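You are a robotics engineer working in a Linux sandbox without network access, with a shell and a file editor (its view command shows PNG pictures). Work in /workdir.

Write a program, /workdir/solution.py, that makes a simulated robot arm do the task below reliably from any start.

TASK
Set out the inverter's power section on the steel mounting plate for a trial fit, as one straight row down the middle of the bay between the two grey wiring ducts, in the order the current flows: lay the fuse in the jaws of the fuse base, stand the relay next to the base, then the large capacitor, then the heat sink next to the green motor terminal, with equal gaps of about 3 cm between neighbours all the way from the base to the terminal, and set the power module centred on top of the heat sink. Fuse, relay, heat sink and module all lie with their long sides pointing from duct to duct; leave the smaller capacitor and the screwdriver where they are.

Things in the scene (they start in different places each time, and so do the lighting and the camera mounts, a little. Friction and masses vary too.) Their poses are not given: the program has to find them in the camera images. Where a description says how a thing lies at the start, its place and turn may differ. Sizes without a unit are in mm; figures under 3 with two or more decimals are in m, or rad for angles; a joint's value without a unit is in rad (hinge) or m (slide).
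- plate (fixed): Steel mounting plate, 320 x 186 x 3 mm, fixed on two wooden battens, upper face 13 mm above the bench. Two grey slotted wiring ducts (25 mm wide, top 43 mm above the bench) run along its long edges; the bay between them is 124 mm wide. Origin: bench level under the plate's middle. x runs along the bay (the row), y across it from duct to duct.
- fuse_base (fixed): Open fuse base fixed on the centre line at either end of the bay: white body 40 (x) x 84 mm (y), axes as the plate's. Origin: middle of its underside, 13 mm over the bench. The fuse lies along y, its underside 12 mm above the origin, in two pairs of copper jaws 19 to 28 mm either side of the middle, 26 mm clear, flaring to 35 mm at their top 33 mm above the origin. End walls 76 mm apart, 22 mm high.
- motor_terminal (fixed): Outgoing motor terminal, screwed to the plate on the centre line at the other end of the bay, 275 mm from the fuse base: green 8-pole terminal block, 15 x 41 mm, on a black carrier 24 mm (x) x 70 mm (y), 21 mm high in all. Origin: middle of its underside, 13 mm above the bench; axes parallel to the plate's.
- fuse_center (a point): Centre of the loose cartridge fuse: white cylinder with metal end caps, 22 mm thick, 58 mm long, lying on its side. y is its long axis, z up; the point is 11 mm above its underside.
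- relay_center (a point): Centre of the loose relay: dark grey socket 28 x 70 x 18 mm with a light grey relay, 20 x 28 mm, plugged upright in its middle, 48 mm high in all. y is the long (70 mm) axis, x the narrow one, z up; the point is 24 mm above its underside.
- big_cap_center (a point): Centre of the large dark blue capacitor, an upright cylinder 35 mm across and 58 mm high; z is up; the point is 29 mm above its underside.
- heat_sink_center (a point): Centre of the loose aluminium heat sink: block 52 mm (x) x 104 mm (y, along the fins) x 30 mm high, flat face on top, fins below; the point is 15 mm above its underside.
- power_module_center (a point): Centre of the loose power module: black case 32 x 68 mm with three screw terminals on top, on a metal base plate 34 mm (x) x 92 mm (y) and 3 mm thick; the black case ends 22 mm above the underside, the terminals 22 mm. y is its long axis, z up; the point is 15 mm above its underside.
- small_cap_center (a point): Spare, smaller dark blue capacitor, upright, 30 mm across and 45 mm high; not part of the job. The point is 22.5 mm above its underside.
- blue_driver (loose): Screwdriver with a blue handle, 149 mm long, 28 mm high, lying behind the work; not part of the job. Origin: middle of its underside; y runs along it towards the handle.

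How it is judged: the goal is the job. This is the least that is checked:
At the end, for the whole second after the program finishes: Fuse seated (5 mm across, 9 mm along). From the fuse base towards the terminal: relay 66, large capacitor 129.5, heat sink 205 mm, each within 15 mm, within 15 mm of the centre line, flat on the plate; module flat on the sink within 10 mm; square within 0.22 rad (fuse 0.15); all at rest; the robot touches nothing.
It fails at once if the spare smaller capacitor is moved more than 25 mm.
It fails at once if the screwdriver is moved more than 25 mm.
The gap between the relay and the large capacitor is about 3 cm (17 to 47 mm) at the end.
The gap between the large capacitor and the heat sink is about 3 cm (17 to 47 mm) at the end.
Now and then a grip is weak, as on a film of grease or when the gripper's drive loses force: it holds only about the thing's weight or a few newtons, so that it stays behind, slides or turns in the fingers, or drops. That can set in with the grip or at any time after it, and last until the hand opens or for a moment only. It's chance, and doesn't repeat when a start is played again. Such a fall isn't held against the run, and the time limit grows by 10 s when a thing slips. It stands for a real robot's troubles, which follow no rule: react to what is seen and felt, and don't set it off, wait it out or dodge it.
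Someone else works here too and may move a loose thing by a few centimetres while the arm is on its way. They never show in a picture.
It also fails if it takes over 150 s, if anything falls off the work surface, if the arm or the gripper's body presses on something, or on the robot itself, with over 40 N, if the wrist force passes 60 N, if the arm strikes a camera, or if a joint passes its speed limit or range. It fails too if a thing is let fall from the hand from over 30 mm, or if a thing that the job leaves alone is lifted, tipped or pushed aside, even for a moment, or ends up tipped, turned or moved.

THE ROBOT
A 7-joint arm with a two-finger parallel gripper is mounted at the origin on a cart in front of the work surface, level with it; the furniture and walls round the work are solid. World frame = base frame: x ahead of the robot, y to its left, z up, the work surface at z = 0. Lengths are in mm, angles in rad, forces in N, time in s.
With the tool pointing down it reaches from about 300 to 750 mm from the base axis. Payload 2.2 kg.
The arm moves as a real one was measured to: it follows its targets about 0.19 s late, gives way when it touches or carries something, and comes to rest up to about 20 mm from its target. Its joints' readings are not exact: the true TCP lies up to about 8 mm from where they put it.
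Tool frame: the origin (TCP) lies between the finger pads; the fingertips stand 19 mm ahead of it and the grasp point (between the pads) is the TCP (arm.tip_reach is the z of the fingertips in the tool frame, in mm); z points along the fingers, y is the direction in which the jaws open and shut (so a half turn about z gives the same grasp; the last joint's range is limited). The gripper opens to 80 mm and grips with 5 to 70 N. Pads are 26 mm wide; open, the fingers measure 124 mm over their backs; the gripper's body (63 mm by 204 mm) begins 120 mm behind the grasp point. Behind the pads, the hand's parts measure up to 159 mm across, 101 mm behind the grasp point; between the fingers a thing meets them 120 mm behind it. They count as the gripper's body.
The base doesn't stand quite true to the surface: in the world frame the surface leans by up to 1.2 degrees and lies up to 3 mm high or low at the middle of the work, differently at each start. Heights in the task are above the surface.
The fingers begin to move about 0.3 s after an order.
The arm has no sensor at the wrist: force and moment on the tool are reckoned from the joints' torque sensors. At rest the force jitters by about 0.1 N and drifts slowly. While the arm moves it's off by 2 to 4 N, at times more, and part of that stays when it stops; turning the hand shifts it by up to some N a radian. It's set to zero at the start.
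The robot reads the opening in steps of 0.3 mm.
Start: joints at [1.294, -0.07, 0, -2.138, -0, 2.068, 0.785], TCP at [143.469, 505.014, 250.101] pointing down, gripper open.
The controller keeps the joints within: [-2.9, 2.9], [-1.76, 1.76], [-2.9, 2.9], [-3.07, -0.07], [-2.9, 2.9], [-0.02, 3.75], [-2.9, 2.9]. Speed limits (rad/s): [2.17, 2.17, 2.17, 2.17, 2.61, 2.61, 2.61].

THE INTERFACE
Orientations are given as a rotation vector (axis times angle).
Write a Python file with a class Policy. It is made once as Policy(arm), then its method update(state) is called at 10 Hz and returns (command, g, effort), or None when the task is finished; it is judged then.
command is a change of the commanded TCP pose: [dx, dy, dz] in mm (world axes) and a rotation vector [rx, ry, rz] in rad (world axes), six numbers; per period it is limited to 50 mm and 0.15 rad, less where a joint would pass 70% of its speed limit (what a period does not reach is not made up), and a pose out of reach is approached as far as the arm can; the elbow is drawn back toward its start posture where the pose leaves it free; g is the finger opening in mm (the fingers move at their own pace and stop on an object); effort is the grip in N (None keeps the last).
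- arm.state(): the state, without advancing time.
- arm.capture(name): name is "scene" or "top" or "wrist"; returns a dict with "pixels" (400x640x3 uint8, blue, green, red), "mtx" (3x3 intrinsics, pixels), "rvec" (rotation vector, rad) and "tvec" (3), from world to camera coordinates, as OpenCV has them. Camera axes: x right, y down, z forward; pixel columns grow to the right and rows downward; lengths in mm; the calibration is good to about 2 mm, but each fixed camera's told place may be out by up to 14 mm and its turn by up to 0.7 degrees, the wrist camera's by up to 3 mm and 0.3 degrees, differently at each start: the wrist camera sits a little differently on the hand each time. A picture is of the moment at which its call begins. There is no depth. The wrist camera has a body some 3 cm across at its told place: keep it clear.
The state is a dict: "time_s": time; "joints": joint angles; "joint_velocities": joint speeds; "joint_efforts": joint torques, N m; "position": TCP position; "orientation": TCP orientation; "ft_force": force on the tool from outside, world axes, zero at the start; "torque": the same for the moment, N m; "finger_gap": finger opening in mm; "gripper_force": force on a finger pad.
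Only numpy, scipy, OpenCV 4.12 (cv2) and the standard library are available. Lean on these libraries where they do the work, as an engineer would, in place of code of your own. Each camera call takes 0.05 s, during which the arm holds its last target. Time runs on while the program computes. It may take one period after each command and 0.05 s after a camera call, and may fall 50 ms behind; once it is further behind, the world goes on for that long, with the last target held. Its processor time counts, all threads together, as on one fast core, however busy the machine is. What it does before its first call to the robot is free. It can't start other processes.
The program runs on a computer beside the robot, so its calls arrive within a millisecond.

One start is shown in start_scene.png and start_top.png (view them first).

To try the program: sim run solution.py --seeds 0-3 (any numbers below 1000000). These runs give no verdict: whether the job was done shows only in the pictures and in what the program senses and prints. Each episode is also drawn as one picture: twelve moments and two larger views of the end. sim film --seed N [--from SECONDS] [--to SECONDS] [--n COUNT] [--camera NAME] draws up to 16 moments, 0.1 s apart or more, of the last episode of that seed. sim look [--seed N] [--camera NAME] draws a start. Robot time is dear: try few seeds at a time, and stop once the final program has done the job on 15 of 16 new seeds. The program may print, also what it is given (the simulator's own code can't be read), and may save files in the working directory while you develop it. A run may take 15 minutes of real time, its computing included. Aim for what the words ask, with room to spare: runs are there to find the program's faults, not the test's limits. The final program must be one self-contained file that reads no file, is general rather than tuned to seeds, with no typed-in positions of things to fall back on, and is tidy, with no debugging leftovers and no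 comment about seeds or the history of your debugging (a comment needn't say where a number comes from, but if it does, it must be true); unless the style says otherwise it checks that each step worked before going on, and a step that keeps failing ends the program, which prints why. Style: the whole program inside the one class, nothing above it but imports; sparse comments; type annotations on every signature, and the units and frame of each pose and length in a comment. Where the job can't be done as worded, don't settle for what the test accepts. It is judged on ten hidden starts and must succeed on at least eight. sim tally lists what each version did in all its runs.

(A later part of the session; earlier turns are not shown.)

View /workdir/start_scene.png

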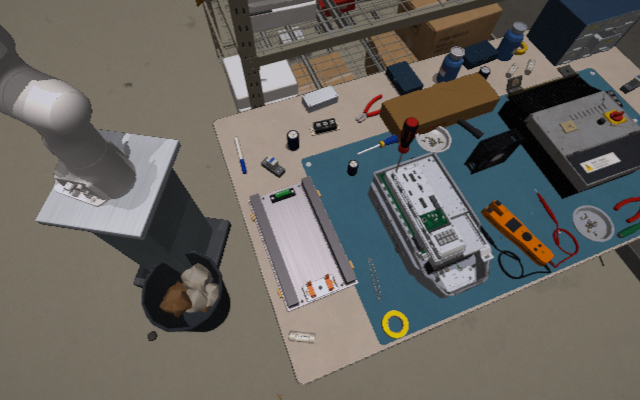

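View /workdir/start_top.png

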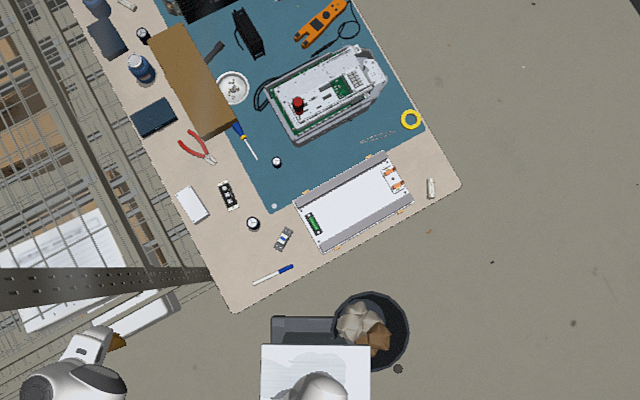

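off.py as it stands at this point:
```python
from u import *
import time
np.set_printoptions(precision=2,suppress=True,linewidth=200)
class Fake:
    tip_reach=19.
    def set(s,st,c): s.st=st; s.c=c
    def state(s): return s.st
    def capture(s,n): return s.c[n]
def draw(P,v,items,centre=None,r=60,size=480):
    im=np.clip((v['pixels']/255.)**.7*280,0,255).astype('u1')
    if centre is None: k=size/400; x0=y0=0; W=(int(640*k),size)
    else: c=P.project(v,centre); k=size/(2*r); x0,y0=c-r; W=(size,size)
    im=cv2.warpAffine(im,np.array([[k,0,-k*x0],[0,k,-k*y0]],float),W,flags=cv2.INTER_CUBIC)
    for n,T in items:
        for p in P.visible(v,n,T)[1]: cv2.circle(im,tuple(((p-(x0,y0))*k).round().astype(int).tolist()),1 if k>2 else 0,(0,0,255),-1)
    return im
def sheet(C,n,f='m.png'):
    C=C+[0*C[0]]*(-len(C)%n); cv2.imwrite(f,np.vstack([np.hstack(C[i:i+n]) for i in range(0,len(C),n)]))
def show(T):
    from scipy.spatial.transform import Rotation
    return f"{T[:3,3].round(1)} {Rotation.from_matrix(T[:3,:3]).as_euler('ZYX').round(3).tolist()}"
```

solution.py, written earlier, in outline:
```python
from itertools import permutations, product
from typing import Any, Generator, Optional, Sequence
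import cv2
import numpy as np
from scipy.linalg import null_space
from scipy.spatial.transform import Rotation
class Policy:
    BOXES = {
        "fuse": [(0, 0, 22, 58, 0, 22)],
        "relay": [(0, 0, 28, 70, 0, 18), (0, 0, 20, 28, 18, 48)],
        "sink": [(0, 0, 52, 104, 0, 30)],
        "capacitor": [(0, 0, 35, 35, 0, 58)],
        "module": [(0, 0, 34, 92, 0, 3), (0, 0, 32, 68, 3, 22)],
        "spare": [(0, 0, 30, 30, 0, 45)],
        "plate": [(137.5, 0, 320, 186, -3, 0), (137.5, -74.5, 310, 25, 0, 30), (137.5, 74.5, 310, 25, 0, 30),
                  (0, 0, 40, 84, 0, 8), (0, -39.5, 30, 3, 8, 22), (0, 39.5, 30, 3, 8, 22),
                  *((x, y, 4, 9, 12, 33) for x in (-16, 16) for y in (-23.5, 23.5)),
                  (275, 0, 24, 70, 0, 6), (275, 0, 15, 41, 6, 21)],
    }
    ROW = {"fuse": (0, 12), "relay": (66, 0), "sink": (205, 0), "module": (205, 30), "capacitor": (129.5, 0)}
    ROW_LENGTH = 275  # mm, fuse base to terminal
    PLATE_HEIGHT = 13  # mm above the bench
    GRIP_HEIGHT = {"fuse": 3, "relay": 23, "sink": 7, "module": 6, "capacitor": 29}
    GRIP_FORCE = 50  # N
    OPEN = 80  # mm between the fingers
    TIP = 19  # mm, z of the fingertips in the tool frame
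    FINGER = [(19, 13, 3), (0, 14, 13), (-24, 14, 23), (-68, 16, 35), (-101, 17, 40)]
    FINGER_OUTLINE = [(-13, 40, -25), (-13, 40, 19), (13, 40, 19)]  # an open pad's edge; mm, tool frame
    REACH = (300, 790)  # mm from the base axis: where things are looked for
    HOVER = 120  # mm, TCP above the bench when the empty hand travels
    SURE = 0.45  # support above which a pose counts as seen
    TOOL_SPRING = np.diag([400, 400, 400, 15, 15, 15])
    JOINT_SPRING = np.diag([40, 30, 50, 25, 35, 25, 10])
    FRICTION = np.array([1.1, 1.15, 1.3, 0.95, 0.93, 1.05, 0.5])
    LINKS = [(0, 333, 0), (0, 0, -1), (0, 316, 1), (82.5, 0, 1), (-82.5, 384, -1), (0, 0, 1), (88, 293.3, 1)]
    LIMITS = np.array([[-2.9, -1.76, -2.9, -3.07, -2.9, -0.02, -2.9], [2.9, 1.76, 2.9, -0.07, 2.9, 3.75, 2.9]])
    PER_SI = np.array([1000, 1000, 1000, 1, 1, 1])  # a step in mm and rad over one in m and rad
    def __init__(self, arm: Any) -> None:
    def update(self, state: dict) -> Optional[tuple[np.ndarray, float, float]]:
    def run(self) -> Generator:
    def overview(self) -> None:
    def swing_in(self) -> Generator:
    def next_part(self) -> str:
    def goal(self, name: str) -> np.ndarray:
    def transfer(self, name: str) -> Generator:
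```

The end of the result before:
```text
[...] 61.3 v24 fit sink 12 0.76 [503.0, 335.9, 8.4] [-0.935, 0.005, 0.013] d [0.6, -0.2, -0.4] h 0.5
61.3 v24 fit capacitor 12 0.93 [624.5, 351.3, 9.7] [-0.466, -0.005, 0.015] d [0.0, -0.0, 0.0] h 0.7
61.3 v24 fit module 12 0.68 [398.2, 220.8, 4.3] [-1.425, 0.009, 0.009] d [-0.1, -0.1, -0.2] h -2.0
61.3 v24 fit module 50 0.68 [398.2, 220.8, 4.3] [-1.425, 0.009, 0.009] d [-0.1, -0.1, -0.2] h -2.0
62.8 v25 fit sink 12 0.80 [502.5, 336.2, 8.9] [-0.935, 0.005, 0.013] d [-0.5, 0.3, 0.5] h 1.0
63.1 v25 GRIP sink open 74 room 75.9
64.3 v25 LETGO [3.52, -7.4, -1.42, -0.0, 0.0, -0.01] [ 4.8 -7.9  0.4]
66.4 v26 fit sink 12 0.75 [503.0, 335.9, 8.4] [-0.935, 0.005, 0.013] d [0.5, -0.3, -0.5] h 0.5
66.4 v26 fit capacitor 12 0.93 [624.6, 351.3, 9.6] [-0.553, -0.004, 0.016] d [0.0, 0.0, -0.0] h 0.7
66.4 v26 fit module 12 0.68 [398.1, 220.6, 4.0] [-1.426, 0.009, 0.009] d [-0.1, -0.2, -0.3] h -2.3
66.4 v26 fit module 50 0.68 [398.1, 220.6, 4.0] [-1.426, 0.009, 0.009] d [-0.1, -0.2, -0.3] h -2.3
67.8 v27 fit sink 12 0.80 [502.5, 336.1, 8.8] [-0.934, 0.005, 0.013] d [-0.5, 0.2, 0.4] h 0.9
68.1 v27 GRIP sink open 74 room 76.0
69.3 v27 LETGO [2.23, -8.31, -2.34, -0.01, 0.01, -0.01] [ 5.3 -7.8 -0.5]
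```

```bash
cd /workdir; sim film --seed 0 --from 46 --to 48.1 --n 4 --camera scene; sim film --seed 0 --from 46 --to 48.1 --n 4 --camera top
cat > vw.py <<'E'
from off import *
import sys
from solution import Policy
L,ims,Q,sh=pickle.load(open(f'd/run{sys.argv[1]}.pkl','rb'))
A=Fake(); A.set(*ims[0]); P=Policy(A); P.camera_shift=sh; C=[]
for i in map(int,sys.argv[2:]):
    i%=len(ims); A.set(*ims[i]); v=P.view(list(ims[i][1])[0]); it=[(q[1],q[3][1]) for q in Q if q[0]==i and q[1]!='plate']
    C.append(cv2.putText(draw(P,v,it,size=400),'%d %.1f'%(i,ims[i][0]['time_s']),(5,20),0,.6,(0,255,255),2))
sheet(C,3)
E
python3 vw.py 0 3 4 5 7 9 10 11 18 19
```

View /workdir/pics/film_4_0.png

View /workdir/m.png

```text
picture: /workdir/pics/part_0_0.png
picture: /workdir/pics/part_1_0.png
```

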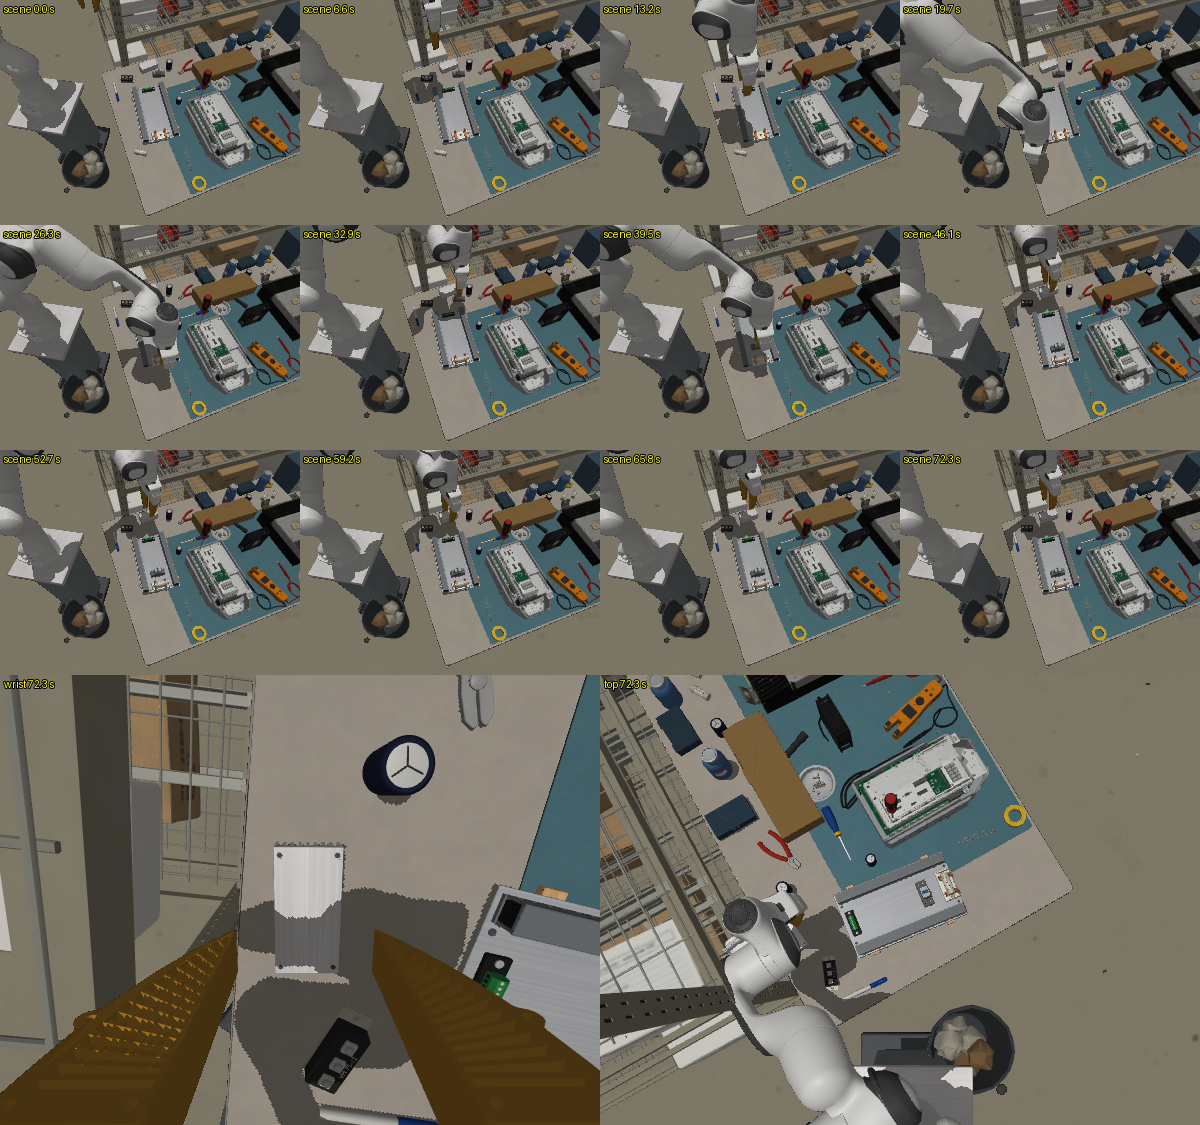

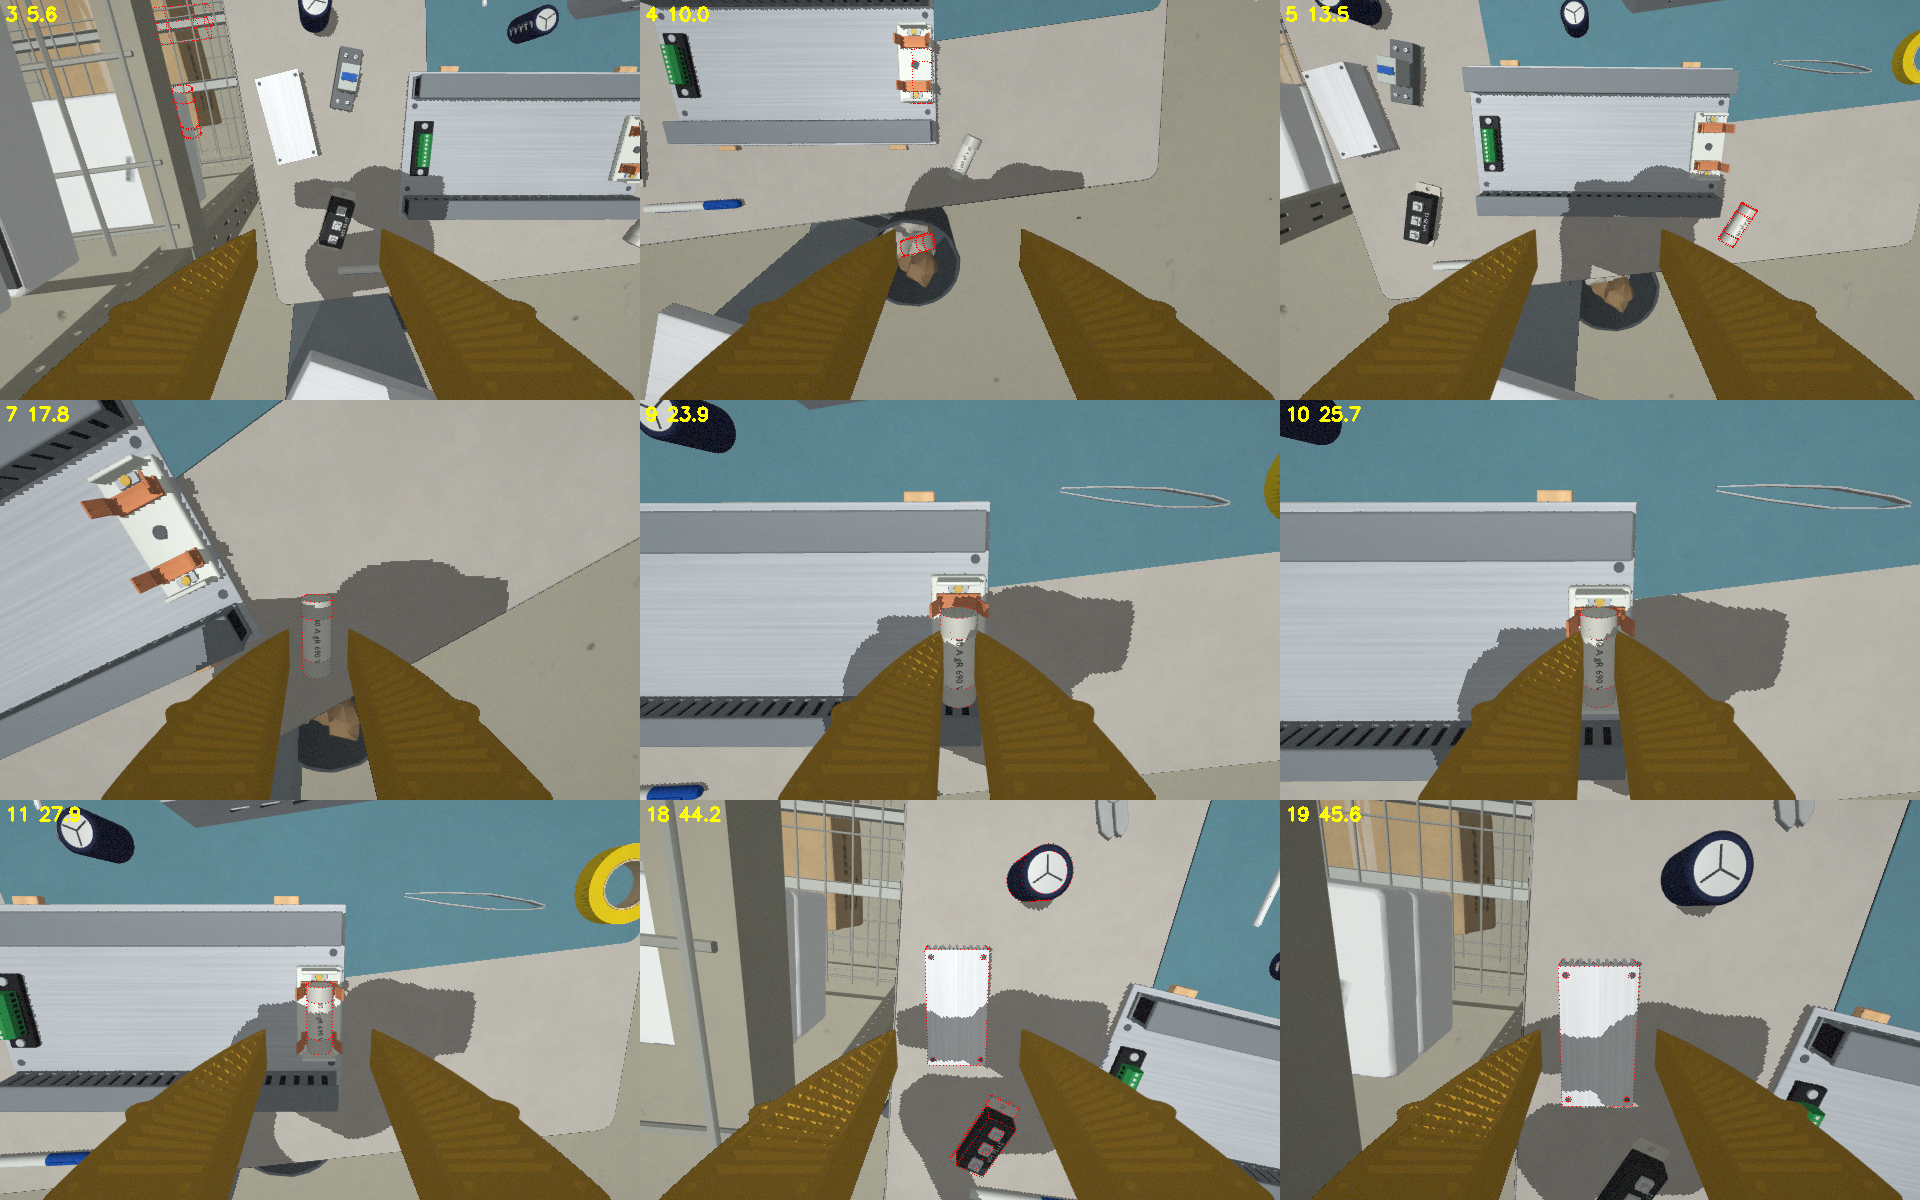

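```bash
cd /workdir; cat > t5.py <<'E'
from off import *
from solution import Policy
L,ims,Q,sh=pickle.load(open('d/run0.pkl','rb'))
for st,T,o,h,b in L:
    if 46.2<st['time_s']<49.2: print('%.1f'%st['time_s'],st['position'],st['position']-T[:3,3],st['ft_force'],st['torque'],st['joint_efforts'],st['joints'][[0,2]])
A=Fake(); A.set(*ims[0]); P=Policy(A); P.camera_shift=sh
def V(i,S=ims): A.set(*S[i]); return P.view()
def plane(v,a,b):
    l=np.cross([*a,1],[*b,1]); p=l@v['matrix']; return p/np.linalg.norm(p[:3])
e=P.unproject(V(18),np.array([[266,0],[256,228]]),8); print('edge',e)
e2=P.unproject(V(3),np.array([[220,0],[277,295]]),8); print('edge',e2)
d=e2[0]-e2[1]; d/=np.linalg.norm(d); n=np.array([-d[1],d[0],0]); print(d,n,e@n,e2@n,e2@d)
def tri(ps,k,c):
    M=np.array([p[:3] for p in ps]+[k]); x=np.linalg.lstsq(M,[-p[3] for p in ps]+[c],rcond=None)[0]; print(x,'n',x@n,'s',x@d)
tri([plane(V(18),(155,0),(150,280)),plane(V(19),(42,0),(80,350)),plane(V(3),(152,0),(200,260))],d,650)
tri([plane(V(18),(110,0),(127,290)),plane(V(3),(140,0),(195,260))],d,650)
S=pickle.load(open('d/survey0.pkl','rb'))[1]
cv2.imwrite('m.png',np.hstack([cv2.resize(np.clip(S[i][1]['wrist']['pixels'][:200,a:a+330]*2.5,0,255).astype('u1'),None,fx=3,fy=3) for i,a in ((1,310),(2,0))]))
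for i,px in ((1,[(560,0),(639,40),(639,97)]),(2,[(0,8),(130,0)])):
    v=V(i,S); print(v['eye'],P.unproject(v,np.array(px),200))
E
python3 t5.py
```

View /workdir/pics/part_1_0.png

View /workdir/m.png

```text
46.2 [503.67 336.69  72.78] [1.29 0.8  0.95] [ 1.46 -1.8  -1.47] [-0.34 -0.24 -0.04] [  1.39 -42.53   2.    20.48   1.17   2.44  -0.41] [0.5 0.1]
46.3 [503.06 337.55  72.71] [0.68 1.66 0.89] [ 1.38 -1.51 -1.72] [-0.33 -0.25 -0.03] [  1.   -42.53   1.68  20.49   1.6    2.39  -0.43] [0.5  0.09]
46.4 [502.94 337.65  72.68] [0.56 1.76 0.85] [ 1.04 -1.67 -1.77] [-0.37 -0.19 -0.01] [  0.71 -42.95   1.47  20.82   1.59   2.49  -0.58] [0.5  0.09]
46.5 [503.57 336.61  72.61] [1.19 0.72 0.78] [ 1.3  -2.08 -1.59] [-0.44 -0.24 -0.01] [  1.37 -42.85   2.22  20.59   1.58   2.62  -0.43] [0.5  0.09]
46.6 [504.57 335.04  72.55] [ 2.2  -0.85  0.72] [ 1.97 -1.93 -1.06] [-0.34 -0.32 -0.06] [  2.22 -42.3    2.34  19.96   1.21   2.26  -0.37] [0.5  0.09]
46.7 [504.81 334.62  72.46] [ 2.43 -1.27  0.63] [ 1.9  -2.42 -1.44] [-0.43 -0.33 -0.04] [  2.69 -42.53   2.73  20.19   0.79   2.32   0.05] [0.51 0.08]
46.8 [503.93 335.86  72.35] [ 1.55 -0.03  0.52] [ 2.53 -1.92 -0.95] [-0.37 -0.43 -0.07] [  2.04 -42.2    2.34  19.63   0.97   2.07   0.18] [0.52 0.08]
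46.9 [502.78 337.54  72.3 ] [0.4  1.65 2.06] [ 2.33 -1.55 -0.84] [-0.3  -0.4  -0.07] [  1.27 -42.2    1.69  19.52   1.34   2.16   0.18] [0.52 0.07]
47.0 [502.25 338.31  72.29] [-0.13  2.42  6.24] [ 2.28 -1.04 -1.18] [-0.23 -0.38 -0.09] [  0.79 -41.85   1.3   19.33   1.54   2.21  -0.  ] [0.52 0.07]
47.1 [502.27 337.37  71.89] [-0.11  1.48 11.77] [ 2.6  -0.34 -0.15] [-0.06 -0.42 -0.1 ] [  0.67 -40.14   1.25  18.21   1.37   2.65  -0.26] [0.52 0.07]
47.2 [501.98 334.77  70.18] [-0.4  -1.12 16.85] [ 1.98 -0.27 -0.29] [-0.08 -0.31 -0.07] [  0.96 -39.53   1.23  18.45   1.1    2.89  -0.1 ] [0.52 0.07]
47.3 [501.35 332.93  66.96] [-1.03 -2.96 20.43] [ 1.41 -0.9   1.2 ] [-0.07 -0.21 -0.06] [  1.66 -38.31   1.34  18.17   0.45   2.99  -0.18] [0.53 0.06]
47.4 [501.46 332.76  62.58] [-0.92 -3.13 21.97] [ 2.84 -3.82  4.5 ] [-0.23 -0.17 -0.06] [  2.84 -36.98   2.83  17.58   0.24   2.54  -0.18] [0.53 0.06]
47.5 [504.08 331.26  59.68] [ 1.7  -4.63 23.27] [ 3.75 -5.92  5.84] [-0.46 -0.25  0.03] [  4.12 -36.78   3.95  17.56   0.41   2.7   -0.27] [0.53 0.05]
47.6 [506.52 329.85  56.3 ] [ 4.14 -6.04 21.47] [ 3.51 -2.8   1.12] [-0.43 -0.53 -0.09] [  4.62 -36.36   4.62  17.17   0.64   2.68  -0.37] [0.53 0.05]
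47.7 [506.57 329.38  48.43] [ 4.19 -6.51 13.6 ] [ 3.51 -6.06  2.19] [-0.81 -0.44 -0.02] [  3.98 -39.19   4.25  18.78   0.68   3.14  -0.44] [0.53 0.05]
47.8 [505.99 328.67  39.31] [ 3.61 -7.22  4.49] [ 5.04 -6.03  1.6 ] [-0.74 -0.64 -0.07] [  4.4  -41.11   4.79  19.49   0.9    2.97  -0.47] [0.53 0.05]
47.9 [504.57 327.58  33.56] [ 2.2  -8.31 -1.27] [ 6.41 -6.34  0.87] [-0.75 -0.87 -0.13] [  5.26 -41.57   5.5   19.3    0.88   2.12  -0.52] [0.53 0.05]
48.0 [504.65 327.61  32.58] [ 2.27 -8.28 -2.24] [ 6.02 -7.12  0.08] [-0.98 -0.93  0.03] [  5.84 -40.75   5.73  19.23   0.96   1.27  -0.49] [0.53 0.05]
48.1 [504.73 327.59  32.61] [ 2.35 -8.3  -4.82] [ 5.36 -8.04  0.65] [-1.06 -0.8   0.08] [  5.96 -41.45   5.76  19.49   0.98   1.42  -0.25] [0.53 0.04]
48.2 [504.91 327.56  32.7 ] [  2.53  -8.33 -11.81] [ 5.29 -8.71  0.67] [-1.18 -0.77  0.15] [  6.15 -42.57   6.03  19.74   1.2    1.33  -0.23] [0.54 0.04]
48.3 [504.74 327.34  32.94] [  2.36  -8.55 -21.99] [ 6.43 -7.77 -2.45] [-1.28 -1.07 -0.03] [  6.08 -44.78   6.16  20.6    1.33   1.38  -0.38] [0.54 0.04]
48.4 [504.72 327.31  34.55] [  2.34  -8.58 -33.04] [ 6.68 -7.81 -2.65] [-1.29 -1.12 -0.04] [  6.45 -45.87   6.71  20.71   1.67   1.38  -0.44] [0.54 0.04]
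48.5 [506.   328.31  39.59] [  3.63  -7.58 -41.77] [ 5.9  -8.09 -3.18] [-1.39 -1.03 -0.03] [  6.33 -46.79   6.85  21.44   1.84   1.56  -0.44] [0.54 0.04]
48.6 [507.2  329.61  48.88] [  4.82  -6.28 -46.25] [ 6.05 -5.79 -4.19] [-1.1  -1.07 -0.1 ] [  5.25 -46.91   5.85  21.69   1.7    1.38  -0.59] [0.54 0.04]
48.7 [506.14 330.95  62.58] [  3.76  -4.94 -45.21] [ 3.89  0.06 -0.82] [ 0.07 -0.61 -0.19] [  3.21 -43.81   3.83  20.21   1.22   0.66  -0.55] [0.54 0.04]
48.8 [503.15 336.79  80.32] [  0.77   0.89 -37.89] [ 2.82  0.2  -0.16] [ 0.03 -0.46 -0.13] [  0.9  -42.     2.06  20.22   1.3    0.95  -0.43] [0.55 0.04]
48.9 [501.09 342.2   98.11] [ -1.29   6.31 -27.17] [ 2.56  0.42 -1.08] [ 0.   -0.44 -0.12] [  0.01 -41.33   1.16  20.43   1.49   1.05  -0.39] [0.56 0.04]
49.0 [500.91 344.6  112.75] [ -1.47   8.71 -15.13] [1.74 1.01 0.31] [ 0.16 -0.28 -0.09] [ -0.63 -39.91   0.29  20.44   1.36   0.98  -0.47] [0.56 0.04]
49.1 [501.16 344.46 122.95] [-1.22  8.57 -4.94] [ 0.1  -0.63  0.6 ] [-0.11 -0.02  0.  ] [ -0.71 -39.72  -0.    21.32   1.39   1.56  -0.41] [0.56 0.04]
edge [[612.96 467.27   8.  ]
 [445.62 366.2    8.  ]]
edge [[598.86 461.28   8.  ]
 [254.51 255.33   8.  ]]
[0.86 0.51 0.  ] [-0.51  0.86  0.  ] [86.42 85.57] [88.5 88.5] [750.72 349.48]
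[498.44 432.95 144.17] n 115.74142113833622 s 649.9913596301309
[499.91 430.5  171.21] n 112.87784981182496 s 649.9999999999997
[174.79 421.08 425.97] [[342.2  401.53 200.  ]
 [380.13 353.45 200.  ]
 [371.86 317.42 200.  ]]
[364.19 184.94 424.51] [[318.97 394.57 200.  ]
 [365.16 323.09 200.  ]]
```

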